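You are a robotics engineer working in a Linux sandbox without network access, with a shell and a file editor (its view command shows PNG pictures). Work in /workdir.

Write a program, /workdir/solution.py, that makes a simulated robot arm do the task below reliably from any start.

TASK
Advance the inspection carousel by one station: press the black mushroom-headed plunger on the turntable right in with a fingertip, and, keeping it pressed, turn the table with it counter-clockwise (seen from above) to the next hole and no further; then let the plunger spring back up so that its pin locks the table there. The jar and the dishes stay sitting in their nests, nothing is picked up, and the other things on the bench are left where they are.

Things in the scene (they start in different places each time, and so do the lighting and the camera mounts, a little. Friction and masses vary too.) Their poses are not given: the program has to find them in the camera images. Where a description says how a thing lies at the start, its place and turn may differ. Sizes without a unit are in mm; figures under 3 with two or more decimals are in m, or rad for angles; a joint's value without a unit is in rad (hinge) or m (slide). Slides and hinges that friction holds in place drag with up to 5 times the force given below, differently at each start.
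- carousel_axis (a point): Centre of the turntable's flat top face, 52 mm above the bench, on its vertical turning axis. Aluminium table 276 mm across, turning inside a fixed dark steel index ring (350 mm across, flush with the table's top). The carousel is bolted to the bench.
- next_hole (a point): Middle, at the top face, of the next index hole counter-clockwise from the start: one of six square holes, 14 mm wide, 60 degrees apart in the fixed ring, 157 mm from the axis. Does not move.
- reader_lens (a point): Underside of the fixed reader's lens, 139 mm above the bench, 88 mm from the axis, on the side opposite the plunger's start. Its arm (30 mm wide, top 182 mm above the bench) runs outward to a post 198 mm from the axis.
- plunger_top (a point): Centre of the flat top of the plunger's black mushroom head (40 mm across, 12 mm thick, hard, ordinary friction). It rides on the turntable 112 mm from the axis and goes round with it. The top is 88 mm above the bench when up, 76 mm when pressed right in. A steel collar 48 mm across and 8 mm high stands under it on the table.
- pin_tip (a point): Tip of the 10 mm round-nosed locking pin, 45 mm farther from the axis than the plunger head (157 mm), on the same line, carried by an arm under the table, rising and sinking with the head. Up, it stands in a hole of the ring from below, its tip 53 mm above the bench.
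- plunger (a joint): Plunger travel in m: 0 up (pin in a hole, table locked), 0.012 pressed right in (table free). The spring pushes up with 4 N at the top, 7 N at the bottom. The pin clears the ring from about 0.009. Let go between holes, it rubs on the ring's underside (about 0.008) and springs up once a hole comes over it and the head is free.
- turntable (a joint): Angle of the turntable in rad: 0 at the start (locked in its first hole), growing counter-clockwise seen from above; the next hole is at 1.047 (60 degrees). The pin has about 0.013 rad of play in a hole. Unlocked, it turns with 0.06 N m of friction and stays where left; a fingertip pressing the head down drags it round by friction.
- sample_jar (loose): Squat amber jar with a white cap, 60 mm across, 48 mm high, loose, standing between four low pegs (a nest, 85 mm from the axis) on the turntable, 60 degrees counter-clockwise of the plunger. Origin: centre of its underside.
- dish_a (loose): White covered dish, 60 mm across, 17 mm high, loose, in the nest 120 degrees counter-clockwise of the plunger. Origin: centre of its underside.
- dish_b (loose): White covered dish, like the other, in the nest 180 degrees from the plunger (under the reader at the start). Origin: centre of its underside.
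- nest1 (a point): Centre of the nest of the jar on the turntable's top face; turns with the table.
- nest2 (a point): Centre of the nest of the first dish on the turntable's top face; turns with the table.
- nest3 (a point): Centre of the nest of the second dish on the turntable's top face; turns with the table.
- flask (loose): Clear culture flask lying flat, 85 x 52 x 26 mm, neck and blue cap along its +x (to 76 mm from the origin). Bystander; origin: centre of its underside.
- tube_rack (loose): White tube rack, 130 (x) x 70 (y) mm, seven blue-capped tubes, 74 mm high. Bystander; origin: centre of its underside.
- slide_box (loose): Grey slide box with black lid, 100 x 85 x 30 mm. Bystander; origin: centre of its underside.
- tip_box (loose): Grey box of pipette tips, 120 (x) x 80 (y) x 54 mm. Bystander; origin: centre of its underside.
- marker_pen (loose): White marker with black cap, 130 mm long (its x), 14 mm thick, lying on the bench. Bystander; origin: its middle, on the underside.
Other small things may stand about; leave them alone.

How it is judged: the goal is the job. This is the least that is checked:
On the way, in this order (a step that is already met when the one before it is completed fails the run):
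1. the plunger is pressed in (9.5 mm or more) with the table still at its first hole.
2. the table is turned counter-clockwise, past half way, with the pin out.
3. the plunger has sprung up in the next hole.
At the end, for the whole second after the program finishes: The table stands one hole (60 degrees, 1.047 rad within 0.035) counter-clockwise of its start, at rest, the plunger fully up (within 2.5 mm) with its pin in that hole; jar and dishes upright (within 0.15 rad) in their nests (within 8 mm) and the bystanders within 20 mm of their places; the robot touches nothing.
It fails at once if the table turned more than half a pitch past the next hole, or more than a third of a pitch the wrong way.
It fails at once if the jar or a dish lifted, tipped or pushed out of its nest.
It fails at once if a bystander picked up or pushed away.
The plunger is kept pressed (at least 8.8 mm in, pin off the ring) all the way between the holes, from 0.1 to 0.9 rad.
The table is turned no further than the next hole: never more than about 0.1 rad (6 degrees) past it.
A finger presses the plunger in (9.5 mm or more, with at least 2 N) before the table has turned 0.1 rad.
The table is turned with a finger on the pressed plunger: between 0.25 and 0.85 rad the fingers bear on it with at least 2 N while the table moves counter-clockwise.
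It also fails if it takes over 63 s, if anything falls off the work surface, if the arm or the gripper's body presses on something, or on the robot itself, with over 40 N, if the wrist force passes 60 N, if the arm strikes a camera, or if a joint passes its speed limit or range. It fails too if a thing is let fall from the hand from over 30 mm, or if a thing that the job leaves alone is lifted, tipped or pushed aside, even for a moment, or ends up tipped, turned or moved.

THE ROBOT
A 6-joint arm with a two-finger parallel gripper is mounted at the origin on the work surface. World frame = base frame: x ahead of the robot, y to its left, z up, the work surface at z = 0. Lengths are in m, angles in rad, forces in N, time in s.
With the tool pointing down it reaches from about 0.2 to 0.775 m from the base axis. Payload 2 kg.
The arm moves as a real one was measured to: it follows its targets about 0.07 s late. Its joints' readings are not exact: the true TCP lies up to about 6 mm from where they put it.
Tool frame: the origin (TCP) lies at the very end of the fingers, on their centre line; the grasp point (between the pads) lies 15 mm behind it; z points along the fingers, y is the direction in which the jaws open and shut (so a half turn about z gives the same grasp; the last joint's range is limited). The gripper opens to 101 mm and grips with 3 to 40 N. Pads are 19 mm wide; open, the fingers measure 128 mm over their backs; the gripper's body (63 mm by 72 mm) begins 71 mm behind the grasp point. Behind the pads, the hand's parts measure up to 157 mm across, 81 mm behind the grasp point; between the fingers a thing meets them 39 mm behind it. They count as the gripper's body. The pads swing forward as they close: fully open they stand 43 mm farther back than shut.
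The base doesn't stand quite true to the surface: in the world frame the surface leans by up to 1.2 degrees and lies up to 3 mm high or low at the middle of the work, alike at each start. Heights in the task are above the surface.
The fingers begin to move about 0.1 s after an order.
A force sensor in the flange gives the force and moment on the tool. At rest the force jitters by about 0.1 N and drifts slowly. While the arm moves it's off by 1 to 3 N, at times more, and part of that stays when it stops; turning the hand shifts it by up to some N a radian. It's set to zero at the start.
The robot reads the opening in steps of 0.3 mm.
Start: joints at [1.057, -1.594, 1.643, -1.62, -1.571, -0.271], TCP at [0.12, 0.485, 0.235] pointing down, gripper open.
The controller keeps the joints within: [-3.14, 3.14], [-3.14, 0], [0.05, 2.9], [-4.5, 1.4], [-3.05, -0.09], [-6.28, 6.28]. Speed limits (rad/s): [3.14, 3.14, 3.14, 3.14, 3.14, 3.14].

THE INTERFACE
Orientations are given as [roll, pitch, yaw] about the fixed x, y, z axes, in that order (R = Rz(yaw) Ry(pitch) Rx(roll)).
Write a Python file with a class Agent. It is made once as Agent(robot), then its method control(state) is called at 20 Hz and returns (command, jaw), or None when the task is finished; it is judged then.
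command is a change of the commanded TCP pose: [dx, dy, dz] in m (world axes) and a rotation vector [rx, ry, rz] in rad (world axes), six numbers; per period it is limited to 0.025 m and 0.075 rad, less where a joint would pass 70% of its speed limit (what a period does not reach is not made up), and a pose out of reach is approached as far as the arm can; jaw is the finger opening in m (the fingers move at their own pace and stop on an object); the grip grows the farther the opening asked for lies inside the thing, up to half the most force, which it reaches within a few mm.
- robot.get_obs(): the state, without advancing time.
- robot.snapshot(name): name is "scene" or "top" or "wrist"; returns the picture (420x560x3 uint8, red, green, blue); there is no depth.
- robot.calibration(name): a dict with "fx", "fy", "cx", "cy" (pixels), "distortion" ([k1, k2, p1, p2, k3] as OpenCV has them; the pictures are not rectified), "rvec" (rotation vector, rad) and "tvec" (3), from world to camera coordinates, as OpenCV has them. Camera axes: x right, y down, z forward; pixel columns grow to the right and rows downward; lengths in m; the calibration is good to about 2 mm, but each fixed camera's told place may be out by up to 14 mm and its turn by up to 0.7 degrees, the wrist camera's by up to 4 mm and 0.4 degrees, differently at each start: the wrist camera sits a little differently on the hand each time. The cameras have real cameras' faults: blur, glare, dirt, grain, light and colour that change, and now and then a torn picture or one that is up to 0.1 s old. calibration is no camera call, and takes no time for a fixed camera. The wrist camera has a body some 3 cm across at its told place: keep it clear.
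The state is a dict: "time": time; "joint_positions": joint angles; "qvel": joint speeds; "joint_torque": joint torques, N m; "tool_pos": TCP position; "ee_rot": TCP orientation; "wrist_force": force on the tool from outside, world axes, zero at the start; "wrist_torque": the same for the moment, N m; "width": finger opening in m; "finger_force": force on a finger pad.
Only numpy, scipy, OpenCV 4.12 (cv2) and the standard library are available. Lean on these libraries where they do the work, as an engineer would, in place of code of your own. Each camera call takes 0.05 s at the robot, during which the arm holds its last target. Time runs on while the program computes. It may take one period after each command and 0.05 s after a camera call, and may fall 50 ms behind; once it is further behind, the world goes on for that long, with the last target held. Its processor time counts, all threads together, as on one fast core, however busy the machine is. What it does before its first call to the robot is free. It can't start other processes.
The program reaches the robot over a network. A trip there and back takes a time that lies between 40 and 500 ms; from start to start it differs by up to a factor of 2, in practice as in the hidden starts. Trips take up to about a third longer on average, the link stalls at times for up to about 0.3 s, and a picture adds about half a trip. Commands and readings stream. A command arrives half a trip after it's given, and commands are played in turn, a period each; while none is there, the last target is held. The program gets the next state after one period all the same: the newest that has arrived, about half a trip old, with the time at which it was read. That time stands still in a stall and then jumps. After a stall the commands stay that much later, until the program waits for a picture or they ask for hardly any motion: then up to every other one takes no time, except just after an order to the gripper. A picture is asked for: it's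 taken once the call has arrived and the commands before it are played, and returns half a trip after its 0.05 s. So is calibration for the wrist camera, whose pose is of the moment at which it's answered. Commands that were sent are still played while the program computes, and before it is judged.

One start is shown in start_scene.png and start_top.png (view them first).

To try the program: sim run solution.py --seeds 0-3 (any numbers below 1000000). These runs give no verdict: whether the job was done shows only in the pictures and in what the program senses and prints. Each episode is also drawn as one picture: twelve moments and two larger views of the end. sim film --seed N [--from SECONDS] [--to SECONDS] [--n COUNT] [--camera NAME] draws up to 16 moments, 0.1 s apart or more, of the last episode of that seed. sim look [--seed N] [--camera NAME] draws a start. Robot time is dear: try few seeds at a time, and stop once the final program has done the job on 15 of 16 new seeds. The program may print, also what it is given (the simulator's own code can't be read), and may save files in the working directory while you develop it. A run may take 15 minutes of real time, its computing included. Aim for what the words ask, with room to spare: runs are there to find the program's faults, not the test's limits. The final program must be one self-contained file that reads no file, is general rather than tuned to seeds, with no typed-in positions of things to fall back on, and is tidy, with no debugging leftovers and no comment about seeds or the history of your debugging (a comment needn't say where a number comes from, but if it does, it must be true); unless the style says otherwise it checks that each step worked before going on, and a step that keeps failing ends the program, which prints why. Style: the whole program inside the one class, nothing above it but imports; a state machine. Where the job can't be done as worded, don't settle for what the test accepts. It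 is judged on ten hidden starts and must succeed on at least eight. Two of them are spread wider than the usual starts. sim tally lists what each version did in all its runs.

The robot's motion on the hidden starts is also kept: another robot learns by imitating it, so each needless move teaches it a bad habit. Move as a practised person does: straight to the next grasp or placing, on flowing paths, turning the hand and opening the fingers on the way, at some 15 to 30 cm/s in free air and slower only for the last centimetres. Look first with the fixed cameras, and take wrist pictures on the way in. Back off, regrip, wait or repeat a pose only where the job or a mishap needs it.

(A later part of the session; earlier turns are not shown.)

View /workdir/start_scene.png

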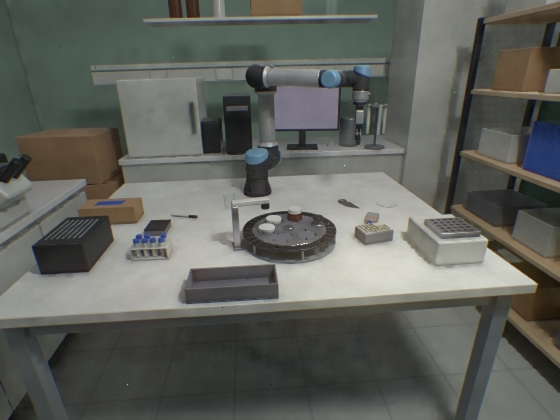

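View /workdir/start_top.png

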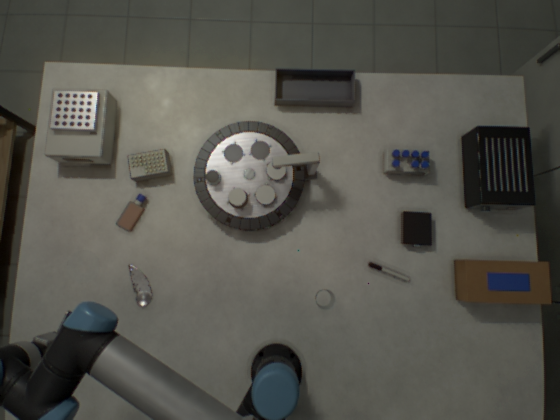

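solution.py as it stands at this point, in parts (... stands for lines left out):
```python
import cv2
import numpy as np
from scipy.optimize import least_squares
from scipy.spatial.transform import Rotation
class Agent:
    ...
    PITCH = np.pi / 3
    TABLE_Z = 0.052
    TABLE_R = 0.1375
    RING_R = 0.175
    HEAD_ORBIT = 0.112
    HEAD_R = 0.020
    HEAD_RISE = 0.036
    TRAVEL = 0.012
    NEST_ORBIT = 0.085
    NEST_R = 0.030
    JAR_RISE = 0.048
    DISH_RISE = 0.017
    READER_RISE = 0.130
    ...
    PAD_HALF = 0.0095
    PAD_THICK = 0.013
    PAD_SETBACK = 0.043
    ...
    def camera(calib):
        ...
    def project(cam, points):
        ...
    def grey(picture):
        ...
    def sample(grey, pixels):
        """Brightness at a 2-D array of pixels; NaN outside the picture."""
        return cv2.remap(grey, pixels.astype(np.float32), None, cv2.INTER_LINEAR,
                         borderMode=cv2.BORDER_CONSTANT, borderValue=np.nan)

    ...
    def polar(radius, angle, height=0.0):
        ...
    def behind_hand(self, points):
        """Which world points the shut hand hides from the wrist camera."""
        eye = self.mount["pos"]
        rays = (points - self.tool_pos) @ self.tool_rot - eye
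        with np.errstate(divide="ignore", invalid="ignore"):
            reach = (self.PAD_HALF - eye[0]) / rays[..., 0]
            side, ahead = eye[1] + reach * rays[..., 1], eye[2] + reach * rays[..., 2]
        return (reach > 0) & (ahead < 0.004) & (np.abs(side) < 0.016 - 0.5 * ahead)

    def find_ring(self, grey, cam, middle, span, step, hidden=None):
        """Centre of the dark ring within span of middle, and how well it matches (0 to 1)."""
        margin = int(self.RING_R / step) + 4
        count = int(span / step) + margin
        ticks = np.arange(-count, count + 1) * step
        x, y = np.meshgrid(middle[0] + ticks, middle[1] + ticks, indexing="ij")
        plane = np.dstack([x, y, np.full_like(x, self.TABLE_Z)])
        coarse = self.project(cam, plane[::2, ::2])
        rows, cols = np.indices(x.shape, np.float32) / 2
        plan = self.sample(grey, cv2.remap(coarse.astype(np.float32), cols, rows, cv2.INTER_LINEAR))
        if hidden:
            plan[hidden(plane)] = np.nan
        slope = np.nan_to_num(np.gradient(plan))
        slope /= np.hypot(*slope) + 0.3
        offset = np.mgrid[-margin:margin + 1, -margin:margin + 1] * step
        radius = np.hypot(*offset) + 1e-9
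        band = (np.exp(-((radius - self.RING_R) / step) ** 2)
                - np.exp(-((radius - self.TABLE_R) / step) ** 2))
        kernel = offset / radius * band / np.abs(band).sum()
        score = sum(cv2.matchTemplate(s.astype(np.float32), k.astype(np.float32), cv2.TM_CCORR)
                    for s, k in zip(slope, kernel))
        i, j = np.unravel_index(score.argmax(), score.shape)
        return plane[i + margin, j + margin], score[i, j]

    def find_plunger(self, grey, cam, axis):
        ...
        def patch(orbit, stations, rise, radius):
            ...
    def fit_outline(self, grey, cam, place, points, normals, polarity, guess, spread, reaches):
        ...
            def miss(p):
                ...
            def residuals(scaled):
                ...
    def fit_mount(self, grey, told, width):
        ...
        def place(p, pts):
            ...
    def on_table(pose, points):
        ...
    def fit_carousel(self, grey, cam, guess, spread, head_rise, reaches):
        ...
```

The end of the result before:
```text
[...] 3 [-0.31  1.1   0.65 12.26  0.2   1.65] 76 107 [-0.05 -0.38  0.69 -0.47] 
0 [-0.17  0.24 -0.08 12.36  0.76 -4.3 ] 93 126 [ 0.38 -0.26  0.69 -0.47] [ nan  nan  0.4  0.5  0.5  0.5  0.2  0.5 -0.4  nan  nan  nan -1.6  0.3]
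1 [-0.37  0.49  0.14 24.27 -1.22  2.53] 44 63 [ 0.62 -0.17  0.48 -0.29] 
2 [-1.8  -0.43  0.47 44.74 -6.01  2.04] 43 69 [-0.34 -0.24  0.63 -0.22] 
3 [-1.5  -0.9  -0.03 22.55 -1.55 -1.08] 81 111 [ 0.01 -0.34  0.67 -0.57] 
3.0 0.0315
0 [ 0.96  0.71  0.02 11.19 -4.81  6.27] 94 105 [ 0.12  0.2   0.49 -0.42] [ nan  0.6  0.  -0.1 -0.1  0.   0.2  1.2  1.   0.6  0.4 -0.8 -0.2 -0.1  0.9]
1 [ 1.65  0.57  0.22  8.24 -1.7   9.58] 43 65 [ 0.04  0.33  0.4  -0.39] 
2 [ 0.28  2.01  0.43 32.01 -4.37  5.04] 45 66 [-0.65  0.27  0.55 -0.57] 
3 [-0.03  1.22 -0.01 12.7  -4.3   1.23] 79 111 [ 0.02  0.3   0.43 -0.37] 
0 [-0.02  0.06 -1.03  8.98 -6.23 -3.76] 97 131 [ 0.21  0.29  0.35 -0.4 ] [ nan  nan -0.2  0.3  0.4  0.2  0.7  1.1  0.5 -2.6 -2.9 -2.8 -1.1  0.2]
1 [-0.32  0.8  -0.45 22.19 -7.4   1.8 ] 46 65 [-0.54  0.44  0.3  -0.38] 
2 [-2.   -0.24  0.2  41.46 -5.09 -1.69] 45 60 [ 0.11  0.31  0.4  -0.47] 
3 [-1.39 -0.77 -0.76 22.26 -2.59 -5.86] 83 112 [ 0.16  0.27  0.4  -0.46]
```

```bash
cd /workdir; cat > solution.py <<'E'
from collections import deque

import cv2
import numpy as np
from scipy.optimize import least_squares
from scipy.spatial.transform import Rotation


class Agent:
    """Advances the carousel one station by pressing its plunger and dragging the table round.

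    States: survey > approach > sight > descend > press > turn > verify > release > done.
    A mishap at the plunger goes through withdraw back to sight; repeated ones end in failed.
    A carousel pose is [axis x, y, z, plunger bearing, lean about x, lean about y].
    Units are m, rad, N and s.
    """

    # The carousel. A RISE is a height above the table's top face.
    PITCH = np.pi / 3
    TABLE_Z = 0.052
    TABLE_R = 0.1375
    RING_R = 0.175
    HEAD_ORBIT = 0.112
    HEAD_R = 0.020
    HEAD_RISE = 0.036
    NEST_ORBIT = 0.085
    NEST_R = 0.031
    JAR_RISE = 0.048
    DISH_RISE = 0.017
    READER_RISE = 0.130
    TRAVEL = 0.012
    TRAVEL_UNDER_RING = 0.004       # what is left while the pin rests against the ring

    # The open fingers.
    PAD_HALF = 0.0095
    PAD_THICK = 0.0125
    PAD_SETBACK = 0.043

    # Pad force as the gripper reads it: each of the two pads bears half the load.
    TOUCH_FORCE = 0.5
    SPRING_END_FORCE = 3.1
    SPRING_RATE = 125.0
    SEATED_FORCE = 4.0

    # Motion.
    PERIOD = 0.05
    FREE_SPEED = 0.28
    FREE_YAW_RATE = 0.9
    TOUCH_SPEED = 0.03
    TURN_RATE = 0.9
    HEADING = np.radians(-100)      # hand yaw less plunger bearing: the camera overlooks the empty nests
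    VIEW_RISE = 0.130
    CLEAR_RISE = 0.090
    HEIGHT_MARGIN = 0.006           # allowance for the error of a height taken from a picture
    PRELOAD = 0.0007                # commanded depth beyond the plunger's stop
    ANGLE_TOLERANCE = 0.010
    HOLE_SEARCH = (0.0, 0.03, -0.03)
    TRIES = 3

    def __init__(self, robot):
        self.robot = robot
        self.state = "survey"
        self.path = deque()
        self.mishaps = {}
        self.pos = self.yaw = None              # commanded TCP position and hand yaw
        self.tool_pos = self.tool_rot = self.pad_force = self.width = None
        self.mount = None                       # wrist camera in the tool frame
        self.pose = None                        # the carousel's pose as last known
        self.next_hole = None                   # bearing
        self.free_travel = self.TRAVEL          # least travel left in the untouched plunger
        self.stop_offset = 0.0                  # felt height of the plunger's stop less that seen
        self.arc_start = None
        self.stop_z = None
        self.parted_at = None
        self.deadline = None
        self.time = 0.0

    def control(self, state):
        self.read(state)
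        while self.state not in ("done", "failed"):
            target = getattr(self, self.state)()
            if target is not None:
                pos, yaw = target
                command = [*(pos - self.pos), 0.0, 0.0, yaw - self.yaw]
                self.pos, self.yaw = pos, yaw
                return command, 0.0
        return None

    def read(self, state):
        self.time = state["time"]
        self.tool_pos = np.array(state["tool_pos"])
        self.tool_rot = Rotation.from_euler("xyz", state["ee_rot"]).as_matrix()
        self.pad_force = state["finger_force"]
        self.width = state["width"]
        if self.pos is None:
            self.pos, self.yaw = self.tool_pos.copy(), state["ee_rot"][2]

    def mishap(self, reason, resume):
        """Go on in the state resume, unless this has gone wrong too often."""
        self.mishaps[reason] = self.mishaps.get(reason, 0) + 1
        give_up = self.mishaps[reason] >= self.TRIES
        print(("Giving up: " if give_up else "Trying again: ") + reason)
        self.state = "failed" if give_up else resume

    # States. Each returns the next target (position, yaw), or None once it has chosen another state.

    def survey(self):
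        """Find the carousel from above and set off for the viewpoint over its plunger."""
        grey, cam = self.grey(self.robot.snapshot("top")), self.camera(self.robot.calibration("top"))
        axis, match = self.find_ring(grey, cam, middle=(0.5, 0.0), span=0.45, step=0.005)
        bearing, lead = self.find_plunger(grey, cam, axis)
        if match < 0.35 or lead < 0.12:
            return self.mishap("the top camera does not show the carousel", "survey")
        self.pose = np.r_[axis, bearing, 0.0, 0.0]
        self.mount = self.calibrate_mount()

        start, start_yaw = self.pos, self.yaw
        goal = self.over_head(self.VIEW_RISE)
        swing = self.wrap(bearing + self.HEADING - start_yaw)
        cruise = max(np.linalg.norm(goal - start) / self.FREE_SPEED, abs(swing) / self.FREE_YAW_RATE)
        for s in self.progress(cruise, ramp=0.6):
            # Sinking late keeps the fingers well above the reader.
            self.path.append((start + (goal - start) * [s, s, s ** 4], start_yaw + swing * s))
        self.settle()
        self.state = "approach"

    def approach(self):
        if self.path:
            return self.path.popleft()
        self.state = "sight"

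    def sight(self):
        """Locate the carousel with the wrist camera and plan the way down to the head."""
        grey, cam = self.wrist_picture()
        axis, _ = self.find_ring(grey, cam, self.pose[:2], span=0.05, step=0.003, hidden=self.behind_hand)
        pose = self.fit_carousel(grey, cam, np.r_[axis, self.pose[3:]], with_head=self.next_hole is None)
        if pose is None:
            return self.mishap("the wrist camera does not show the carousel", "sight")
        self.pose = pose
        if self.next_hole is None:
            self.next_hole = pose[3] + self.PITCH

        start, start_yaw = self.pos, self.yaw
        goal = self.over_head(self.HEAD_RISE + self.HEIGHT_MARGIN)
        swing = self.wrap(pose[3] + self.HEADING - start_yaw)
        count = round((0.4 + (start[2] - goal[2]) / 0.2) / self.PERIOD)
        end_slope = self.TOUCH_SPEED * count * self.PERIOD / (start[2] - goal[2])
        for u in np.linspace(0, 1, count + 1)[1:]:
            across, down = self.ease(u / 0.8), self.ease(u) + end_slope * u * u * (u - 1)
            self.path.append((start + (goal - start) * [across, across, down], start_yaw + swing * across))
        self.state = "descend"

    def descend(self):
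        if self.path:
            return self.path.popleft()
        self.deadline = self.time + 6.0
        self.state = "press"

    def press(self):
        """Push the plunger to its stop.

        Readings come late and the stop is stiff, so the target never runs farther ahead of the
        last reading than the travel that is sure to be left.
        """
        seen_stop = self.stop_height(self.tool_pos)
        if self.pad_force > self.SEATED_FORCE and self.tool_pos[2] < seen_stop + self.HEIGHT_MARGIN:
            self.stop_offset = self.tool_pos[2] - seen_stop
            return self.start_turn()
        if self.time > self.deadline or self.tool_pos[2] < seen_stop - self.HEIGHT_MARGIN:
            return self.abandon("the plunger does not go in")
        stop = self.tool_pos[2] - self.travel_left()
        if self.pad_force < self.TOUCH_FORCE:
            stop = min(stop, seen_stop + self.HEIGHT_MARGIN)
        step = self.TOUCH_SPEED * self.PERIOD
        return self.pos + [0, 0, np.clip(stop - self.PRELOAD - self.pos[2], -step, step)], self.yaw

    def start_turn(self):
        """Plan the arc to the next hole; the hand turns with the table, so the fingertips do not rub."""
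        angle = self.aim() - self.pose[3]
        axis = self.over_table(0.0, self.HEAD_RISE - self.TRAVEL)
        for s in self.progress(abs(angle) / self.TURN_RATE, ramp=0.5):
            self.path.append((axis + Rotation.from_rotvec([0, 0, angle * s]).apply(self.pos - axis),
                              self.yaw + angle * s))
        self.settle()
        self.pose[3] += angle
        self.state = "turn"

    def turn(self):
        """Follow the arc at the height of the plunger's stop, as it is felt along the way."""
        if self.pad_force < self.TOUCH_FORCE:
            self.pose[3] = self.bearing_of(self.tool_pos)
            return self.abandon("the finger came off the plunger")
        if not self.path:
            self.state = "verify"
            return None
        felt = self.tool_pos[2] - self.travel_left() - self.stop_height(self.tool_pos)
        self.stop_offset += 0.4 * (felt - self.stop_offset)
        pos, yaw = self.path.popleft()
        return np.r_[pos[:2], self.stop_height(pos) + self.stop_offset - self.PRELOAD], yaw

    def verify(self):
        """With the plunger still pressed, see that the table has come all the way with the finger."""
        pose = self.fit_carousel(*self.wrist_picture(), self.pose, with_head=False)
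        if pose is not None and abs(pose[3] - self.aim()) > self.ANGLE_TOLERANCE:
            self.pose[3] = pose[3]
            self.mishaps["trim"] = self.mishaps.get("trim", 0) + 1
            if self.mishaps["trim"] <= 2 * self.TRIES:
                return self.start_turn()
        # Failing a usable picture, the plunger's rise tells whether the pin is over the hole.
        self.stop_z, self.parted_at = self.tool_pos[2], None
        self.plan_lift()
        self.state = "release"

    def release(self):
        """Lift off; the head follows the finger all the way up only if the pin enters a hole."""
        if self.pad_force > self.TOUCH_FORCE:
            self.parted_at = None
        elif self.parted_at is None:
            self.parted_at = self.tool_pos[2] - self.stop_z
        if self.path:
            return self.path.popleft()
        if self.parted_at is None:
            return self.pos, self.yaw
        if self.parted_at > self.TRAVEL - 0.0015:
            print("The carousel is locked at the next station.")
            self.state = "done"
        else:
            self.free_travel = self.TRAVEL_UNDER_RING
            self.mishap("the pin does not enter the hole", "sight")

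    def abandon(self, reason):
        self.reason = reason
        self.free_travel = self.TRAVEL_UNDER_RING
        self.path.clear()
        self.plan_lift()
        self.settle()
        self.state = "withdraw"

    def withdraw(self):
        if self.path:
            return self.path.popleft()
        self.mishap(self.reason, "sight")

    # Geometry and paths

    def aim(self):
        """Bearing to turn the plunger to; a little to either side after the pin has missed the hole."""
        return self.next_hole + self.HOLE_SEARCH[self.mishaps.get("the pin does not enter the hole", 0)]

    def travel_left(self):
        """How far the finger can still sink, from the force of the spring."""
        if self.pad_force < self.TOUCH_FORCE:
            return self.free_travel
        return np.clip((self.SPRING_END_FORCE - self.pad_force) / self.SPRING_RATE, 0, self.free_travel)

    def over_table(self, orbit, rise):
        return self.on_table(self.pose, np.array([orbit, 0.0, rise]))

    def over_head(self, rise):
        """The point straight above the head's centre, about rise above the table."""
        return self.over_table(self.HEAD_ORBIT, self.HEAD_RISE) + [0, 0, rise - self.HEAD_RISE]

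    def stop_height(self, pos):
        """Height of the pressed head's top, were it at pos, as the wrist camera saw the carousel."""
        x, y = pos[:2] - self.pose[:2]
        return self.pose[2] + self.HEAD_RISE - self.TRAVEL + self.pose[4] * y - self.pose[5] * x

    def bearing_of(self, pos):
        x, y = pos[:2] - self.pose[:2]
        return self.pose[3] + self.wrap(np.arctan2(y, x) - self.pose[3])

    def plan_lift(self):
        """Straight up: slowly while the head follows the finger, then briskly clear of it."""
        slow = round((self.TRAVEL + self.PRELOAD) / self.TOUCH_SPEED / self.PERIOD)
        heights = self.pos[2] + self.TOUCH_SPEED * self.PERIOD * np.arange(1, slow + 1)
        u = np.linspace(0, 1, 13)[1:]
        rest = self.over_head(self.CLEAR_RISE)[2] - heights[-1]
        brisk = heights[-1] + rest * self.ease(u) + self.TOUCH_SPEED * self.PERIOD * len(u) * u * (1 - u) ** 2
        self.path.extend((np.r_[self.pos[:2], z], self.yaw) for z in np.r_[heights, brisk])

    def settle(self):
        """Let the arm catch up with the path's end before a picture."""
        self.path.extend([self.path[-1]] * 2)

    def progress(self, cruise, ramp):
        """Share of a move done after each period; it would take cruise seconds at full speed."""
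        ramp = min(ramp, 0.2 + cruise)
        duration = max(cruise, ramp) + ramp
        t = np.linspace(0, duration, round(duration / self.PERIOD) + 1)[1:-1]
        speed = self.ease(np.minimum(t, duration - t) / ramp)
        return np.cumsum(speed) / speed.sum()

    @staticmethod
    def ease(u):
        u = np.clip(u, 0, 1)
        return u * u * (3 - 2 * u)

    @staticmethod
    def wrap(angle):
        return (angle + np.pi) % (2 * np.pi) - np.pi

    @staticmethod
    def polar(radius, angle, height=0.0):
        return np.stack(np.broadcast_arrays(radius * np.cos(angle), radius * np.sin(angle), height), -1)

    @staticmethod
    def on_table(pose, points):
        """World positions of points given in the table's frame (x towards the plunger)."""
        turn = Rotation.from_rotvec([pose[4], pose[5], 0]) * Rotation.from_rotvec([0, 0, pose[3]])
        return turn.apply(points) + pose[:3]

    # Cameras

    @staticmethod
    def camera(calib):
        """A calibration as a pose (camera to world) and a lens."""
        rot = Rotation.from_rotvec(calib["rvec"]).as_matrix().T
        matrix = np.array([[calib["fx"], 0, calib["cx"]], [0, calib["fy"], calib["cy"]], [0, 0, 1]])
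        return {"rot": rot, "pos": -rot @ np.asarray(calib["tvec"]), "matrix": matrix,
                "distortion": np.asarray(calib["distortion"], float)}

    @staticmethod
    def project(cam, points):
        local = ((points - cam["pos"]) @ cam["rot"]).reshape(-1, 3)
        pixels = cv2.projectPoints(local, np.zeros(3), np.zeros(3), cam["matrix"], cam["distortion"])[0]
        return pixels.reshape(points.shape[:-1] + (2,))

    @staticmethod
    def grey(picture):
        """Smoothed brightness, lifted off zero so that it can be divided by."""
        return cv2.GaussianBlur(cv2.cvtColor(picture, cv2.COLOR_RGB2GRAY).astype(np.float32), (0, 0), 0.8) + 4

    @staticmethod
    def sample(grey, pixels):
        """Brightness at a 2-D array of pixels; NaN outside the picture."""
        return cv2.remap(grey, pixels.astype(np.float32), None, cv2.INTER_LINEAR,
                         borderMode=cv2.BORDER_CONSTANT, borderValue=np.nan)

    def wrist_picture(self):
        """A picture from the resting arm, and the camera that took it."""
        grey = self.grey(self.robot.snapshot("wrist"))
        self.read(self.robot.get_obs())
        return grey, dict(self.mount, pos=self.tool_pos + self.tool_rot @ self.mount["pos"],
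                          rot=self.tool_rot @ self.mount["rot"])

    def behind_hand(self, points):
        """Which world points the shut hand hides from the wrist camera."""
        eye = self.mount["pos"]
        rays = (points - self.tool_pos) @ self.tool_rot - eye
        reach = (self.PAD_HALF - eye[0]) / np.minimum(rays[..., 0], -1e-6)
        side, ahead = eye[1] + reach * rays[..., 1], eye[2] + reach * rays[..., 2]
        return (ahead < 0.004) & (np.abs(side) < 0.016 - 0.5 * ahead)

    # Finding things

    def find_ring(self, grey, cam, middle, span, step, hidden=None):
        """Centre of the dark ring within span of middle, and how well it matches (0 to 1)."""
        margin = int(self.RING_R / step) + 4
        count = int(span / step) + margin
        ticks = np.arange(-count, count + 1) * step
        x, y = np.meshgrid(middle[0] + ticks, middle[1] + ticks, indexing="ij")
        plane = np.dstack([x, y, np.full_like(x, self.TABLE_Z)])
        sparse = self.project(cam, plane[::2, ::2]).astype(np.float32)
        rows, cols = np.indices(x.shape, np.float32) / 2
        plan = np.sqrt(self.sample(grey, cv2.remap(sparse, cols, rows, cv2.INTER_LINEAR)))
        if hidden:
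            plan[hidden(plane)] = np.nan
        slope = np.nan_to_num(np.gradient(plan))
        slope /= np.hypot(*slope) + 0.3
        offset = np.mgrid[-margin:margin + 1, -margin:margin + 1] * step
        radius = np.hypot(*offset) + 1e-9
        band = np.exp(-((radius - self.RING_R) / step) ** 2) - np.exp(-((radius - self.TABLE_R) / step) ** 2)
        kernel = offset / radius * band / np.abs(band).sum()
        score = sum(cv2.matchTemplate(s.astype(np.float32), k.astype(np.float32), cv2.TM_CCORR)
                    for s, k in zip(slope, kernel))
        i, j = np.unravel_index(score.argmax(), score.shape)
        return plane[i + margin, j + margin], score[i, j]

    def find_plunger(self, grey, cam, axis):
        """Bearing of the plunger from the axis, and the lead of its score over any other bearing."""
        bearings = np.radians(np.arange(360.0))

        def patch(orbit, station, rise, radius):
            centres = axis + self.polar(orbit, bearings + station * self.PITCH, rise)
            spots = np.vstack([np.zeros(3), self.polar(radius, np.arange(8) * np.pi / 4)])
            return np.log(self.sample(grey, self.project(cam, centres[:, None] + spots))).mean(1) / 2

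        bright = (patch(self.NEST_ORBIT, 1, self.JAR_RISE, 0.02) + patch(self.NEST_ORBIT, 2, self.DISH_RISE, 0.02)
                  + patch(0.156, 3, self.READER_RISE, 0.008))
        dark = (2 * patch(self.HEAD_ORBIT, 0, self.HEAD_RISE, 0.015)
                + patch(self.NEST_ORBIT, 4, 0, 0.02) / 2 + patch(self.NEST_ORBIT, 5, 0, 0.02) / 2)
        score = np.nan_to_num(bright - dark)
        best = score.argmax()
        others = np.abs(self.wrap(bearings - bearings[best])) > 0.45
        return bearings[best], score[best] - score[others].max()

    def find_edges(self, grey, pixels, across, polarity, reach):
        """The strongest edge within reach of each pixel along across, and its weight (0 if there is none)."""
        steps = np.arange(-reach - 1, reach + 1.01, 0.5)
        profile = self.sample(grey, pixels[:, None] + steps[:, None] * across[:, None])
        slope = np.nan_to_num((profile[:, 2:] - profile[:, :-2]) / np.sqrt(profile.mean(1, keepdims=True)))
        slope = np.where(polarity[:, None] == 0, np.abs(slope), slope * polarity[:, None])
        peak = slope[:, 1:-1].argmax(1) + 1
        before, top, after = (slope[np.arange(len(peak)), peak + k] for k in (-1, 0, 1))
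        found = (top > 0.12) & (top >= before) & (top >= after)
        shift = steps[peak + 1] + 0.25 * (before - after) / np.minimum(before - 2 * top + after, -1e-6)
        return pixels + (found * shift)[:, None] * across, found * np.minimum(top / 0.5, 1)

    def fit_outline(self, grey, cam, place, outline, guess, spread, reaches):
        """Parameters that lay an outline on the picture's edges, and which of its points then match.

        outline holds points, tangents, normals and polarities (the sign of the change of brightness
        along the normal, 0 for either). place(parameters, points) carries them to the frame in which
        cam is given. spread is the uncertainty of guess; reaches are the search widths in pixels.
        """
        points, tangents, normals, polarity = outline
        params = guess

        def view(p, offset=0.0):
            return self.project(cam, place(p, points + offset))

        def miss(p):
            return ((view(p) - edges) * across).sum(1)

        def residuals(scaled):
            return np.r_[weight * miss(guess + scaled * spread), scaled]

        for reach in reaches:
            pixels = view(params)
            across = (view(params, 1e-3 * tangents) - pixels)[:, ::-1] * [1, -1]
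            side = np.sign((across * (view(params, 1e-3 * normals) - pixels)).sum(1))
            across *= (side / np.linalg.norm(across, axis=1))[:, None]
            edges, strength = self.find_edges(grey, pixels, across, polarity, reach)
            for _ in range(3):
                weight = strength / np.hypot(1, miss(params) / max(0.7, reach / 4))
                params = guess + spread * least_squares(residuals, (params - guess) / spread, max_nfev=3).x
        return params, (strength > 0) & (np.abs(miss(params)) < 1.5)

    def calibrate_mount(self):
        """The wrist camera in the tool frame, corrected by the outline of the open fingers if that is clear."""
        world = self.camera(self.robot.calibration("wrist"))
        told = dict(world, pos=(world["pos"] - self.tool_pos) @ self.tool_rot, rot=self.tool_rot.T @ world["rot"])
        x, z = self.PAD_HALF, -self.PAD_SETBACK
        inner, outer = self.width / 2, self.width / 2 + self.PAD_THICK
        finger = np.array([[(x, inner + 0.005, z), (x, outer - 0.003, z), (0, 0, 1)],    # start, end, normal
                           [(x - 0.002, inner, z), (0.002 - x, inner, z), (0, -1, 0)],
                           [(-x, inner, z - 0.002), (-x, inner, z - 0.016), (0, -1, 0)],
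                           [(x, outer, z - 0.005), (x, outer, z - 0.024), (0, 1, 0)]])
        start, end, normals = np.repeat(np.concatenate([finger, finger * [1, -1, 1]]), 10, axis=0).swapaxes(0, 1)
        points = start + (end - start) * np.tile(np.linspace(0, 1, 10), 8)[:, None]
        tangents = (end - start) / np.linalg.norm(end - start, axis=1, keepdims=True)
        outline = points, tangents, normals, np.ones(len(points))

        def place(p, pts):
            return Rotation.from_rotvec(p[3:]).apply(pts - told["pos"] - p[:3], inverse=True) + told["pos"]

        for _ in range(self.TRIES):
            grey = self.grey(self.robot.snapshot("wrist"))
            p, matched = self.fit_outline(grey, told, place, outline, np.zeros(6), np.full(6, 0.003), (16, 6, 3))
            if matched.mean() > 0.7 and np.abs(p[:3]).max() < 0.007:
                return dict(told, pos=told["pos"] + p[:3], rot=Rotation.from_rotvec(p[3:]).as_matrix() @ told["rot"])
        print("The fingers' outline is unclear; using the wrist camera's calibration as given.")
        return told

    def fit_carousel(self, grey, cam, guess, with_head):
        """The carousel's pose from its rims and empty nests in a wrist picture; None if too little matches."""
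        def arc(centre, radius, polarity, count, start=0.0, end=2 * np.pi):
            return [(*centre, radius, polarity, a) for a in np.linspace(start, end, count, endpoint=False)]

        rows = arc((0, 0, 0), self.RING_R, 1, 120) + arc((0, 0, 0), self.TABLE_R, -1, 120)
        for station in (4, 5):
            rows += arc(self.polar(self.NEST_ORBIT, station * self.PITCH), self.NEST_R, 0, 60)
        if with_head:
            # Only on the side away from the camera is the head's top edge its silhouette.
            rows += arc((self.HEAD_ORBIT, 0, self.HEAD_RISE), self.HEAD_R, 1, 20, 0.0, np.pi)
        rows = np.array(rows)
        points = rows[:, :3] + self.polar(rows[:, 3], rows[:, 5])
        seen = ~self.behind_hand(self.on_table(guess, points))
        radius, polarity, angle = rows[seen, 3:].T
        outline = points[seen], self.polar(1, angle + np.pi / 2), self.polar(1, angle), polarity
        spread = np.array([0.005, 0.005, 0.008, 0.05, 0.015, 0.015])
        pose, matched = self.fit_outline(grey, cam, self.on_table, outline, guess, spread, (14, 7, 3, 2))
        rim = radius > self.NEST_R
        return pose if matched[rim].sum() >= 30 and matched[~rim].sum() >= 30 else None
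E
cat > dbg_tail.py <<'E'


Base = Agent
class Agent(Base):
    def __init__(s, robot):
        import pickle
        np.set_printoptions(precision=1,suppress=True,linewidth=170)
        s.D={'pics':[],'log':[],'fits':[]}; outer=s
        class R:
            def snapshot(_,n):
                im=robot.snapshot(n); outer.D['pics'].append((n,outer.state,im,robot.get_obs())); return im
            def calibration(_,n):
                k=robot.calibration(n); outer.D[n]=k; return k
            def get_obs(_): return robot.get_obs()
        Base.__init__(s,R())
    def fit_outline(s,*a):
        p,m=Base.fit_outline(s,*a); s.last=(p,m); 
        if s.state=='survey': print('mount',p*1e3,m.mean())
        return p,m
    def fit_carousel(s,g,cam,guess,with_head):
        r=Base.fit_carousel(s,g,cam,guess,with_head); p,m=s.last
        print('%s t=%.1f'%(s.state,s.time),p*1e3,'d',(p-s.pose)*1e3,'n',m.sum(),'ok',r is not None,'err',None if s.next_hole is None else round((p[3]-s.next_hole)*1e3,1),'lag',(s.tool_pos-s.pos)*1e3)
        s.D['fits'].append((s.state,p.copy(),cam,guess.copy())); return r
    def control(s,st):
        import pickle
        r=Base.control(s,st); s.D['log'].append((s.state,st,s.pos.copy(),s.yaw))
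        if r is None:
            L=s.D['log']
            F=np.array([l[1]['finger_force'] for l in L if l[0]=='turn'])
            if len(F): print('turnF %.1f..%.1f stop_off %.1f parted %s'%(F.min()*2,F.max()*2,s.stop_offset*1e3,s.parted_at and round(s.parted_at*1e3,1)), [(l[0],round(float(l[1]['time']),1)) for l,k in zip(L[1:],L) if l[0]!=k[0]])
            if FINAL and s.state=='done':
                s.state='final'; s.fit_carousel(*s.wrist_picture(),s.pose,True)
            s.D['mount']=s.mount; pickle.dump(s.D,open('d/run_%d_%d.pkl'%(s.D['fits'][0][1][0]*1e3,s.D['fits'][0][1][3]*1e2),'wb'))
        return r
FINAL=True
E
cat solution.py dbg_tail.py > dbg.py; sim run dbg.py --seeds 0-3
```

```text
seed 0: ran (30.1 s, 0.05 s of it while the program computed)
  peaks (forces smoothed over 0.04 s; joint_speed as a share of its limit): {'wrist_N': 7.57, 'joint_speed': 0.21}
  printed:
    mount [ 2.3 -2.1  3.3 -3.1  0.1  4.9] 0.8625
    sight t=4.2 [ 593.7  -90.6   42.  1320.1    7.9   -1.7] d [ -6.3  -0.6 -10.   28.5   7.9  -1.7] n 211 ok True err None lag [-0.  0. -0.]
    Trying again: the plunger does not go in
    sight t=12.5 [ 593.5  -90.7   42.5 1320.9    9.6   -3.9] d [-0.2 -0.2  0.4  0.9  1.7 -2.2] n 165 ok True err -1046.3 lag [ 0.  -0.   0.1]
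    Trying again: the plunger does not go in
    sight t=20.7 [ 593.4  -90.7   42.4 1317.6   10.3   -3.7] d [-0.1  0.  -0.1 -3.3  0.8  0.2] n 165 ok True err -1049.7 lag [-0.  0.  0.]
    Giving up: the plunger does not go in
seed 1: ran (11.06 s, 0.1 s of it while the program computed)
  peaks (forces smoothed over 0.04 s; joint_speed as a share of its limit): {'wrist_N': 17.02, 'joint_speed': 0.34}
  printed:
    mount [ 2.6  1.7  1.8 -1.2  0.2  1. ] 1.0
    sight t=3.5 [ 565.2  159.4   45.2 3529.7   12.8   -6. ] d [ 10.2 -20.6  -6.8 -13.3  12.8  -6. ] n 225 ok True err None lag [ 0. -0. -0.]
    verify t=7.5 [ 563.7  158.7   46.6 4596.7   14.8   -1.4] d [-1.5 -0.7  1.3 19.8  2.   4.6] n 111 ok True err 19.8 lag [ 0.5 -0.3  0.8]
    verify t=8.3 [ 563.7  158.8   46.5 4582.8   13.4   -1.7] d [-1.5 -0.6  1.2  5.9  0.7  4.3] n 111 ok True err 5.9 lag [ 0.8 -0.4  0.7]
    The carousel is locked at the next station.
    turnF 6.2..15.6 stop_off 3.3 parted 12.7 [('descend', 3.1), ('press', 4.4), ('turn', 5.5), ('release', 8.0), ('done', 9.3)]
    final t=9.6 [ 563.7  158.3   46.8 4576.5   18.9   -0.1] d [-1.5 -1.1  1.6 -0.4  6.1  5.9] n 161 ok True err -0.4 lag [ 0.1 -0.   0.1]
seed 2: ran (11.89 s, 0.1 s of it while the program computed)
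  peaks (forces smoothed over 0.04 s; joint_speed as a share of its limit): {'wrist_N': 23.25, 'joint_speed': 0.35}
  printed:
    mount [ 4.  -1.3  0.9  0.8 -0.  -0.7] 0.95
    sight t=4.0 [ 598.1  -85.5   43.6 1615.2    5.7   -4.5] d [-11.9  -5.5  -8.4   9.5   5.7  -4.5] n 223 ok True err None lag [ 0. -0. -0.]
    verify t=8.3 [ 597.8  -83.2   43.7 2679.    14.4   -7.9] d [-0.2  2.2  0.1 16.6  8.7 -3.4] n 112 ok True err 16.6 lag [-0.   0.7  0.6]
    verify t=9.1 [ 597.9  -83.2   43.7 2666.7   14.7   -6.9] d [-0.2  2.3  0.1  4.3  9.1 -2.4] n 110 ok True err 4.3 lag [-0.2  0.4  0.7]
    The carousel is locked at the next station.
    turnF 6.2..19.4 stop_off 2.0 parted 13.6 [('descend', 3.7), ('press', 5.0), ('turn', 6.3), ('release', 8.8), ('done', 10.1)]
    final t=10.5 [ 597.5  -83.1   45.1 2663.3   16.3  -10.1] d [-0.5  2.3  1.5  0.9 10.6 -5.6] n 162 ok True err 0.9 lag [ 0.1 -0.   0.1]
seed 3: ran (12.57 s, 0.05 s of it while the program computed)
  peaks (forces smoothed over 0.04 s; joint_speed as a share of its limit): {'wrist_N': 18.9, 'joint_speed': 0.36}
  printed:
    mount [ 0.5 -0.8  3.  -0.7 -0.4  1.1] 1.0
    sight t=4.5 [ 568.1 -130.7   40.8 2452.    12.6   -5.8] d [ -1.9   9.3 -11.2 -26.4  12.6  -5.8] n 192 ok True err None lag [ 0. -0. -0.]
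    verify t=8.6 [ 568.1 -129.8   41.7 3514.4   15.6   -2.1] d [-0.1  1.   0.9 15.2  3.1  3.7] n 104 ok True err 15.2 lag [ 0.1 -0.5  0.7]
    verify t=9.6 [ 568.  -129.8   41.8 3502.8   16.8   -2.7] d [-0.1  1.   1.   3.6  4.2  3.1] n 106 ok True err 3.6 lag [ 0.2 -0.7  0.7]
    The carousel is locked at the next station.
    turnF 6.9..17.0 stop_off 3.7 parted 13.7 [('descend', 4.0), ('press', 5.4), ('turn', 6.4), ('release', 9.1), ('done', 10.6)]
    final t=11.1 [ 567.5 -130.2   42.9 3493.    21.6   -8.7] d [-0.6  0.5  2.1 -6.2  9.  -3. ] n 155 ok True err -6.2 lag [ 0.1 -0.   0.1]
seed 0 drawn, picture: /workdir/pics/film_11_0.png
seed 1 drawn, picture: /workdir/pics/film_11_1.png
seed 2 drawn, picture: /workdir/pics/film_11_2.png
seed 3 drawn, picture: /workdir/pics/film_11_3.png
4 run
```

```bash
cd /workdir; ls d; cat > v8.py <<'E'
import pickle,sys,numpy as np
np.set_printoptions(precision=1,suppress=True,linewidth=160)
for f in sys.argv[1:]:
    D=pickle.load(open(f,'rb'));print(f);n=0
    for t,s,p,y in D['log']:
        if t in('press','turn','release'):
            n+=1
            if n<95 and (t=='press' and n<45 or n%2): print(t,'%.2f cmd %.2f z %.2f F %.3f'%(s['time'],p[2]*1e3,s['tool_pos'][2]*1e3,s['finger_force']),s['wrist_force'])
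E
python3 v8.py d/run_593* d/run_598*
```

```text
full2478.pkl
full3543.pkl
hover1291.pkl
hover1605.pkl
hover2478.pkl
hover3543.pkl
probe0.pkl
run_565_352.pkl
run_568_245.pkl
run_593_132.pkl
run_598_161.pkl
d/run_593_132.pkl
press 5.12 cmd 83.44 z 107.60 F 0.000 [  5.4 -12.3  -0.8]
press 5.18 cmd 81.94 z 100.24 F 0.000 [  5.7 -13.4  -0.2]
press 5.23 cmd 80.44 z 94.79 F 0.000 [  7.  -12.5  -0.2]
press 5.27 cmd 78.94 z 91.68 F 0.000 [  7.1 -12.9  -0.2]
press 5.33 cmd 77.44 z 87.43 F 0.000 [  6.5 -11.6  -1.8]
press 5.38 cmd 75.94 z 85.03 F 0.000 [  6.4 -11.5  -0. ]
press 5.43 cmd 74.44 z 83.17 F 1.639 [  6.2 -12.    2.7]
press 5.47 cmd 72.94 z 82.10 F 1.775 [  5.4 -11.9   3.9]
press 5.53 cmd 71.44 z 80.52 F 1.984 [  5.8 -12.2   4. ]
press 5.58 cmd 70.88 z 79.32 F 2.132 [  5.5 -11.6   4.3]
press 5.62 cmd 70.88 z 77.89 F 2.312 [  5.2 -11.3   4.5]
press 5.68 cmd 70.88 z 76.19 F 2.524 [  5.7 -11.7   5.4]
press 5.72 cmd 70.89 z 74.98 F 2.675 [  6.4 -12.1   5.9]
press 5.78 cmd 70.86 z 73.50 F 2.857 [  5.5 -11.4   6. ]
press 5.81 cmd 70.75 z 72.58 F 2.959 [  5.9 -10.7   5.5]
press 5.84 cmd 70.66 z 71.90 F 3.033 [  6.3 -11.    5.6]
press 5.90 cmd 70.56 z 71.43 F 3.079 [  6.  -11.1   6.2]
press 5.97 cmd 70.56 z 71.41 F 3.081 [  5.8 -11.2   6.3]
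press 6.03 cmd 70.56 z 71.43 F 3.078 [  5.8 -10.9   6.2]
press 6.08 cmd 70.58 z 71.41 F 3.083 [  5.7 -10.9   6.2]
press 6.12 cmd 70.58 z 71.34 F 3.093 [  5.8 -10.9   6. ]
press 6.17 cmd 70.55 z 71.25 F 3.104 [  5.8 -10.8   6.2]
press 6.23 cmd 70.48 z 71.18 F 3.421 [  5.8 -11.    6.8]
press 6.28 cmd 70.48 z 71.18 F 3.363 [  5.7 -10.9   6.4]
press 6.33 cmd 70.48 z 71.18 F 3.260 [  6.1 -11.    6.2]
press 6.37 cmd 70.49 z 71.19 F 3.208 [  6.  -11.    6.2]
press 6.43 cmd 70.50 z 71.20 F 3.333 [  5.9 -11.    6.5]
press 6.48 cmd 70.48 z 71.18 F 3.589 [  5.8 -10.9   7. ]
press 6.53 cmd 70.47 z 71.17 F 3.648 [  5.8 -11.    7. ]
press 6.56 cmd 70.48 z 71.18 F 3.641 [  5.9 -11.1   7. ]
press 6.62 cmd 70.47 z 71.17 F 3.624 [  5.7 -10.9   7.1]
press 6.68 cmd 70.46 z 71.16 F 3.545 [  6.1 -11.    6.8]
press 6.71 cmd 70.48 z 71.18 F 3.535 [  5.7 -10.9   6.7]
press 6.78 cmd 70.49 z 71.19 F 3.676 [  5.8 -11.    7.2]
press 6.83 cmd 70.47 z 71.17 F 3.645 [  5.9 -10.8   7.2]
press 6.86 cmd 70.47 z 71.17 F 3.615 [  5.6 -10.9   7. ]
press 6.92 cmd 70.49 z 71.19 F 3.681 [  5.7 -11.    7.1]
press 6.97 cmd 70.47 z 71.17 F 3.668 [  5.8 -10.8   7.1]
press 7.03 cmd 70.48 z 71.18 F 3.588 [  5.9 -10.9   6.9]
press 7.08 cmd 70.48 z 71.18 F 3.617 [  5.8 -10.9   7. ]
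press 7.11 cmd 70.48 z 71.18 F 3.681 [  5.6 -10.8   7.1]
press 7.18 cmd 70.48 z 71.18 F 3.584 [  5.6 -10.8   7. ]
press 7.23 cmd 70.47 z 71.17 F 3.616 [  5.9 -10.8   7.1]
press 7.28 cmd 70.47 z 71.17 F 3.650 [  5.9 -10.8   7.2]
press 7.32 cmd 70.47 z 71.17 F 3.626 [  5.8 -10.9   7. ]
press 7.42 cmd 70.47 z 71.17 F 3.629 [  5.8 -10.9   6.8]
press 7.53 cmd 70.46 z 71.16 F 3.679 [  5.8 -10.9   7.1]
press 7.62 cmd 70.47 z 71.17 F 3.686 [  5.8 -10.8   6.9]
press 7.73 cmd 70.47 z 71.17 F 3.670 [  5.9 -10.8   7.2]
press 7.82 cmd 70.48 z 71.18 F 3.714 [  5.9 -10.7   7.2]
press 7.92 cmd 70.46 z 71.16 F 3.673 [  5.9 -10.8   7.2]
press 8.02 cmd 70.46 z 71.16 F 3.666 [  5.9 -11.    7.2]
press 8.13 cmd 70.47 z 71.17 F 3.651 [  6.1 -10.9   6.8]
press 8.19 cmd 70.47 z 71.17 F 3.722 [  6.  -10.8   7.3]
press 8.32 cmd 70.47 z 71.17 F 3.662 [  5.9 -11.1   7.1]
press 8.43 cmd 70.47 z 71.17 F 3.699 [  5.8 -10.9   7.2]
press 8.51 cmd 70.47 z 71.17 F 3.651 [  5.9 -10.8   7. ]
press 8.60 cmd 70.49 z 71.19 F 3.677 [  5.9 -10.8   7.2]
press 8.72 cmd 70.46 z 71.16 F 3.662 [  5.9 -10.9   7.2]
press 8.82 cmd 70.47 z 71.17 F 3.703 [  5.8 -10.9   7.2]
press 8.93 cmd 70.47 z 71.17 F 3.507 [  5.9 -10.9   6.7]
press 9.00 cmd 70.47 z 71.17 F 3.686 [  5.9 -10.9   7.2]
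press 9.13 cmd 70.48 z 71.18 F 3.681 [  5.8 -10.9   7.1]
press 9.22 cmd 70.48 z 71.18 F 3.621 [  5.8 -11.1   7. ]
press 9.33 cmd 70.47 z 71.17 F 3.655 [  5.9 -10.8   7.1]
press 9.43 cmd 70.46 z 71.16 F 3.626 [  6.  -11.1   7.1]
press 9.53 cmd 70.48 z 71.18 F 3.616 [  6.  -11.    6.9]
press 9.62 cmd 70.47 z 71.17 F 3.718 [  5.9 -10.8   7.4]
press 9.72 cmd 70.46 z 71.16 F 3.684 [  5.8 -11.    7.2]
d/run_598_161.pkl
press 4.95 cmd 84.71 z 114.83 F 0.000 [-2.9 -1.5 -0.4]
press 5.02 cmd 83.21 z 114.07 F 0.000 [-2.7 -0.7  2.2]
press 5.08 cmd 81.71 z 108.84 F 0.000 [-2.2 -1.4  0.6]
press 5.11 cmd 80.21 z 104.68 F 0.000 [-2.4 -2.4 -0.5]
press 5.15 cmd 78.71 z 99.67 F 0.000 [-3.1 -2.2 -0.1]
press 5.22 cmd 77.21 z 92.27 F 0.000 [-2.9 -1.7 -0.3]
press 5.28 cmd 75.71 z 88.72 F 0.000 [-2.6 -1.3 -0. ]
press 5.30 cmd 74.21 z 87.40 F 0.000 [-3.  -0.9 -0.5]
press 5.34 cmd 73.06 z 85.76 F 0.000 [-3.  -1.4  0.3]
press 5.42 cmd 71.56 z 83.23 F 0.106 [-3.2 -0.7  1. ]
press 5.47 cmd 70.76 z 81.91 F 1.794 [-4.5 -1.2  4.1]
press 5.53 cmd 70.80 z 80.50 F 1.975 [-5.5 -0.7  4.3]
press 5.58 cmd 70.78 z 79.03 F 2.156 [-5.1 -0.3  5.1]
press 5.59 cmd 70.78 z 78.55 F 2.216 [-5.1 -0.2  4.8]
press 5.64 cmd 70.79 z 77.10 F 2.398 [-4.5 -0.2  5.4]
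press 5.72 cmd 70.74 z 74.94 F 2.662 [-4.2 -1.1  6.1]
press 5.78 cmd 70.75 z 73.43 F 2.852 [-4.4 -1.   6.9]
press 5.83 cmd 70.65 z 72.19 F 2.996 [-4.4 -0.7  7. ]
press 5.87 cmd 70.50 z 71.48 F 3.065 [-4.2 -1.1  6.7]
press 5.91 cmd 70.47 z 71.24 F 3.091 [-4.4 -0.4  7. ]
press 5.97 cmd 70.48 z 71.20 F 3.096 [-4.8 -0.3  7.1]
press 6.03 cmd 70.47 z 71.18 F 3.100 [-4.7 -0.3  7.2]
press 6.07 cmd 70.43 z 71.13 F 3.108 [-4.9 -0.2  7.2]
press 6.12 cmd 70.38 z 71.08 F 3.813 [-4.6 -0.1  8.5]
press 6.17 cmd 70.37 z 71.07 F 3.844 [-4.8 -0.1  8.8]
press 6.19 cmd 70.38 z 71.08 F 3.811 [-4.9 -0.   8.6]
press 6.28 cmd 70.37 z 71.07 F 3.892 [-4.8 -0.1  8.6]
turn 6.35 cmd 70.37 z 71.08 F 4.141 [-4.8  0.   9.2]
turn 6.47 cmd 70.35 z 71.06 F 4.167 [-4.8 -0.1  9.1]
turn 6.57 cmd 70.31 z 71.07 F 3.834 [-3.2 -0.   8.3]
turn 6.67 cmd 70.27 z 71.05 F 3.099 [-0.3  0.   6.1]
turn 6.78 cmd 70.20 z 71.05 F 3.096 [1.1 0.9 6. ]
turn 6.88 cmd 70.12 z 71.00 F 3.095 [1.  1.4 7.7]
turn 6.97 cmd 70.02 z 70.93 F 3.092 [-0.2  1.6  6.1]
turn 7.08 cmd 69.92 z 70.80 F 3.098 [-0.6  2.7  5.3]
turn 7.17 cmd 69.80 z 70.65 F 3.101 [-1.1  4.   6.4]
turn 7.27 cmd 69.67 z 70.55 F 3.099 [-1.   4.1  7.5]
turn 7.36 cmd 69.54 z 70.41 F 3.648 [-2.2  5.9  7.7]
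turn 7.47 cmd 69.39 z 70.24 F 4.169 [-3.2  5.1  8.7]
turn 7.58 cmd 69.25 z 70.08 F 4.649 [-3.1  6.1 10. ]
turn 7.64 cmd 69.14 z 69.99 F 5.027 [-4.7  6.3 10.2]
turn 7.78 cmd 69.03 z 69.77 F 5.855 [-7.3  7.7 10.9]
turn 7.86 cmd 68.95 z 69.68 F 6.410 [-8.5  5.4 13. ]
turn 7.97 cmd 68.90 z 69.61 F 7.313 [-8.4  5.4 15. ]
turn 8.38 cmd 68.85 z 69.53 F 8.558 [-9.2  6.5 17.4]
turn 8.47 cmd 68.84 z 69.53 F 8.558 [-9.   6.4 17.4]
turn 8.55 cmd 68.83 z 69.51 F 8.847 [-9.3  6.3 17.9]
turn 8.67 cmd 68.82 z 69.50 F 9.480 [-11.    4.3  19.3]
turn 8.78 cmd 68.81 z 69.51 F 9.662 [-11.3   3.6  19.1]
release 9.18 cmd 71.81 z 69.51 F 9.884 [-11.    3.8  19.6]
release 9.28 cmd 74.81 z 69.51 F 9.880 [-10.8   3.7  19.6]
release 9.38 cmd 77.81 z 70.57 F 2.959 [-5.2  2.3  5.9]
release 9.47 cmd 80.81 z 72.98 F 2.660 [-5.3  1.6  5.1]
release 9.57 cmd 86.79 z 75.76 F 2.348 [-4.7  0.3  4.4]
release 9.62 cmd 97.12 z 77.03 F 2.152 [-5.1  1.1  4.1]
release 9.76 cmd 109.38 z 81.56 F 1.549 [-4.   0.4  2.5]
release 9.87 cmd 121.13 z 83.87 F 0.000 [-0.9 -0.8 -1.9]
release 9.97 cmd 129.97 z 92.19 F 0.000 [ 0.1 -2.2 -0.4]
release 10.06 cmd 133.45 z 101.79 F 0.000 [-0.5 -1.   0. ]
```

```bash
cd /workdir; python3 - <<'E'
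s=open('solution.py').read()
def rep(a,b):
    global s
    assert s.count(a)==1,a
    s=s.replace(a,b)
rep('''    # The open fingers.
''','''    # The open fingers as the wrist camera sees them.
''')
rep("    PAD_SETBACK = 0.043\n","    PAD_END = np.array([-0.0016, 0.0, -0.0455])     # midway between their ends, in the tool frame\n")
rep("    SEATED_FORCE = 4.0\n","    SEATED_FORCE = 4.0\n    HOLD_FORCE = 6.0\n")
rep("    PRELOAD = 0.0007                # commanded depth beyond the plunger's stop\n","    PRELOAD_RANGE = (0.0005, 0.0018)\n    PRELOAD_GAIN = 0.00013          # m/s per N\n")
rep("        self.arc_start = None\n","        self.preload = 0.001                    # commanded depth beyond the stop\n")
rep("x, z = self.PAD_HALF, -self.PAD_SETBACK","x, z = self.PAD_HALF, 0.0")
rep("points = start + (end - start) * np.tile","points = self.PAD_END + start + (end - start) * np.tile")
rep("        step = self.TOUCH_SPEED * self.PERIOD\n","        self.regulate_preload()\n        step = self.TOUCH_SPEED * self.PERIOD\n")
rep("        pos, yaw = self.path.popleft()\n","        self.regulate_preload()\n        pos, yaw = self.path.popleft()\n")
s=s.replace("self.PRELOAD -","self.preload -").replace("self.PRELOAD]","self.preload]").replace("self.PRELOAD)","self.preload)")
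rep('''    def over_table(''','''    def regulate_preload(self):
        """At the stop, ease the load towards one that drags the table surely but hardly bends the arm."""
        if self.travel_left() < 0.0005:
            change = self.PRELOAD_GAIN * (self.HOLD_FORCE - self.pad_force) * self.PERIOD
            self.preload = np.clip(self.preload + change, *self.PRELOAD_RANGE)

    def over_table(''')
open('solution.py','w').write(s)
E
echo "Agent.ANGLE_TOLERANCE=.03" >> dbg_tail.py; rm d/run*; cat solution.py dbg_tail.py > dbg.py; sim run dbg.py --seeds 0,4,5,7,11,15 | grep -v drawn
```

```text
seed 0: ran (10.92 s, 0.05 s of it while the program computed)
  peaks (forces smoothed over 0.04 s; joint_speed as a share of its limit): {'wrist_N': 19.48, 'joint_speed': 0.33}
  printed:
    mount [ 0.7 -2.1  0.9 -3.2 -0.3  4.9] 0.85
    sight t=4.2 [ 592.1  -89.8   44.5 1320.     8.1   -1.4] d [-7.9  0.2 -7.5 28.4  8.1 -1.4] n 210 ok True err None lag [-0.  0. -0.]
    verify t=8.1 [ 591.8  -91.3   44.2 2350.6   13.3    0.2] d [ -0.4  -1.5  -0.4 -16.5   5.2   1.6] n 109 ok True err -16.5 lag [0.8 0.3 1.2]
    The carousel is locked at the next station.
    turnF 8.3..15.4 stop_off 0.8 parted 12.9 [('descend', 3.9), ('press', 5.0), ('turn', 6.1), ('release', 7.8), ('done', 9.2)]
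    final t=9.4 [ 591.3  -91.1   45.1 2354.     9.    -8.3] d [ -0.8  -1.3   0.6 -13.1   1.   -6.8] n 167 ok True err -13.1 lag [ 0.2 -0.   0.1]
seed 4: ran (11.73 s)
  peaks (forces smoothed over 0.04 s; joint_speed as a share of its limit): {'wrist_N': 23.53, 'joint_speed': 0.33}
  printed:
    mount [-0.8 -1.  -4.2 -0.9 -1.   1.8] 0.975
    sight t=4.5 [ 579.8  -32.3   45.5 1305.9   12.8    5.2] d [ 9.8 -2.3 -6.5 14.4 12.8  5.2] n 188 ok True err None lag [0. 0. 0.]
    verify t=8.8 [ 579.5  -33.    45.5 2342.5   13.     2.7] d [ -0.3  -0.7  -0.  -10.6   0.2  -2.5] n 112 ok True err -10.6 lag [0.6 0.7 1.2]
    The carousel is locked at the next station.
    turnF 6.9..14.3 stop_off -0.3 parted 12.5 [('descend', 3.9), ('press', 5.4), ('turn', 6.7), ('release', 8.3), ('done', 9.9)]
    final t=10.3 [ 578.9  -32.8   46.9 2344.2    9.5   -7.2] d [ -0.8  -0.5   1.4  -8.9  -3.3 -12.4] n 164 ok True err -8.9 lag [ 0.1 -0.   0.1]
seed 5: ran (11.14 s)
  peaks (forces smoothed over 0.04 s; joint_speed as a share of its limit): {'wrist_N': 22.79, 'joint_speed': 0.35}
  printed:
    mount [-2.9 -1.8 -3.2  2.  -1.4 -2.3] 1.0
    sight t=4.2 [ 578.5   67.5   46.7 1907.     5.8   -5.2] d [-1.5  2.5 -5.3  4.6  5.8 -5.2] n 195 ok True err None lag [ 0. -0. -0.]
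    verify t=8.2 [ 578.8   67.4   46.8 2956.2   12.9   -1.5] d [ 0.2 -0.1  0.1  2.   7.1  3.7] n 101 ok True err 2.0 lag [0.4 0.3 1. ]
    The carousel is locked at the next station.
    turnF 7.8..16.9 stop_off 0.6 parted 12.4 [('descend', 3.7), ('press', 5.0), ('turn', 6.0), ('release', 7.7), ('done', 9.2)]
    final t=9.7 [ 578.1   67.3   47.  2952.4   15.1  -10. ] d [-0.4 -0.1  0.3 -1.8  9.3 -4.8] n 147 ok True err -1.8 lag [ 0.1 -0.   0.1]
seed 7: ran (11.56 s, 0.05 s of it while the program computed)
  peaks (forces smoothed over 0.04 s; joint_speed as a share of its limit): {'wrist_N': 18.06, 'joint_speed': 0.33}
  printed:
    mount [-0.5  0.3 -0.2 -1.3 -0.8  1.9] 1.0
    sight t=4.1 [ 601.4  142.8   48.3 1731.8    2.    -1.7] d [ -3.6  -2.2  -3.7 -30.9   2.   -1.7] n 206 ok True err None lag [ 0. -0. -0.]
    verify t=8.5 [ 601.7  143.    48.3 2774.8    6.3   -4.3] d [ 0.4  0.2 -0.  -4.2  4.3 -2.6] n 107 ok True err -4.2 lag [0.7 0.6 1.2]
    The carousel is locked at the next station.
    turnF 7.0..11.2 stop_off 0.1 parted 13.3 [('descend', 3.6), ('press', 5.0), ('turn', 6.4), ('release', 8.1), ('done', 9.6)]
    final t=10.1 [ 601.2  142.6   49.6 2774.3    6.7  -10.2] d [-0.1 -0.2  1.3 -4.8  4.7 -8.5] n 158 ok True err -4.8 lag [ 0.  -0.   0.1]
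seed 11: ran (10.27 s, 0.05 s of it while the program computed)
  peaks (forces smoothed over 0.04 s; joint_speed as a share of its limit): {'wrist_N': 21.15, 'joint_speed': 0.32}
  printed:
    mount [ 2.9 -2.1 -2.1  2.8 -0.3 -2.6] 1.0
    sight t=3.6 [ 537.8   43.4   47.2 1233.7    1.9    4.6] d [12.8 -1.6 -4.8 12.   1.9  4.6] n 188 ok True err None lag [ 0. -0. -0.]
    verify t=7.5 [ 537.9   43.3   47.  2271.5   10.4    0.2] d [ 0.1 -0.1 -0.3 -9.4  8.6 -4.4] n 115 ok True err -9.4 lag [0.9 0.9 1.2]
    The carousel is locked at the next station.
    turnF 6.5..13.4 stop_off -0.4 parted 12.6 [('descend', 3.3), ('press', 4.5), ('turn', 5.5), ('release', 7.2), ('done', 8.6)]
    final t=8.9 [ 537.5   43.4   48.6 2272.     4.8   -9.7] d [ -0.3   0.    1.3  -8.9   2.9 -14.3] n 169 ok True err -8.9 lag [ 0.1 -0.   0.1]
seed 15: ran (10.91 s)
  peaks (forces smoothed over 0.04 s; joint_speed as a share of its limit): {'wrist_N': 20.21, 'joint_speed': 0.35}
  printed:
    mount [-1.5  2.7  1.2 -0.6 -0.6 -0.5] 0.9625
    sight t=4.0 [ 582.6   28.8   45.9 1756.1    8.3    5.6] d [ -2.4 -11.2  -6.1 -24.1   8.3   5.6] n 207 ok True err None lag [-0. -0. -0.]
    verify t=8.0 [ 583.5   28.7   46.5 2802.6    9.3    1.2] d [ 0.9 -0.1  0.6 -0.8  1.  -4.5] n 108 ok True err -0.8 lag [0.6 0.3 1.1]
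    The carousel is locked at the next station.
    turnF 6.2..11.2 stop_off 0.1 parted 12.5 [('descend', 3.4), ('press', 4.8), ('turn', 5.7), ('release', 7.5), ('done', 9.0)]
    final t=9.5 [ 582.6   28.4   47.9 2800.4    9.6   -1.2] d [ 0.1 -0.4  2.1 -2.9  1.3 -6.8] n 157 ok True err -2.9 lag [0. 0. 0.]
6 run
```

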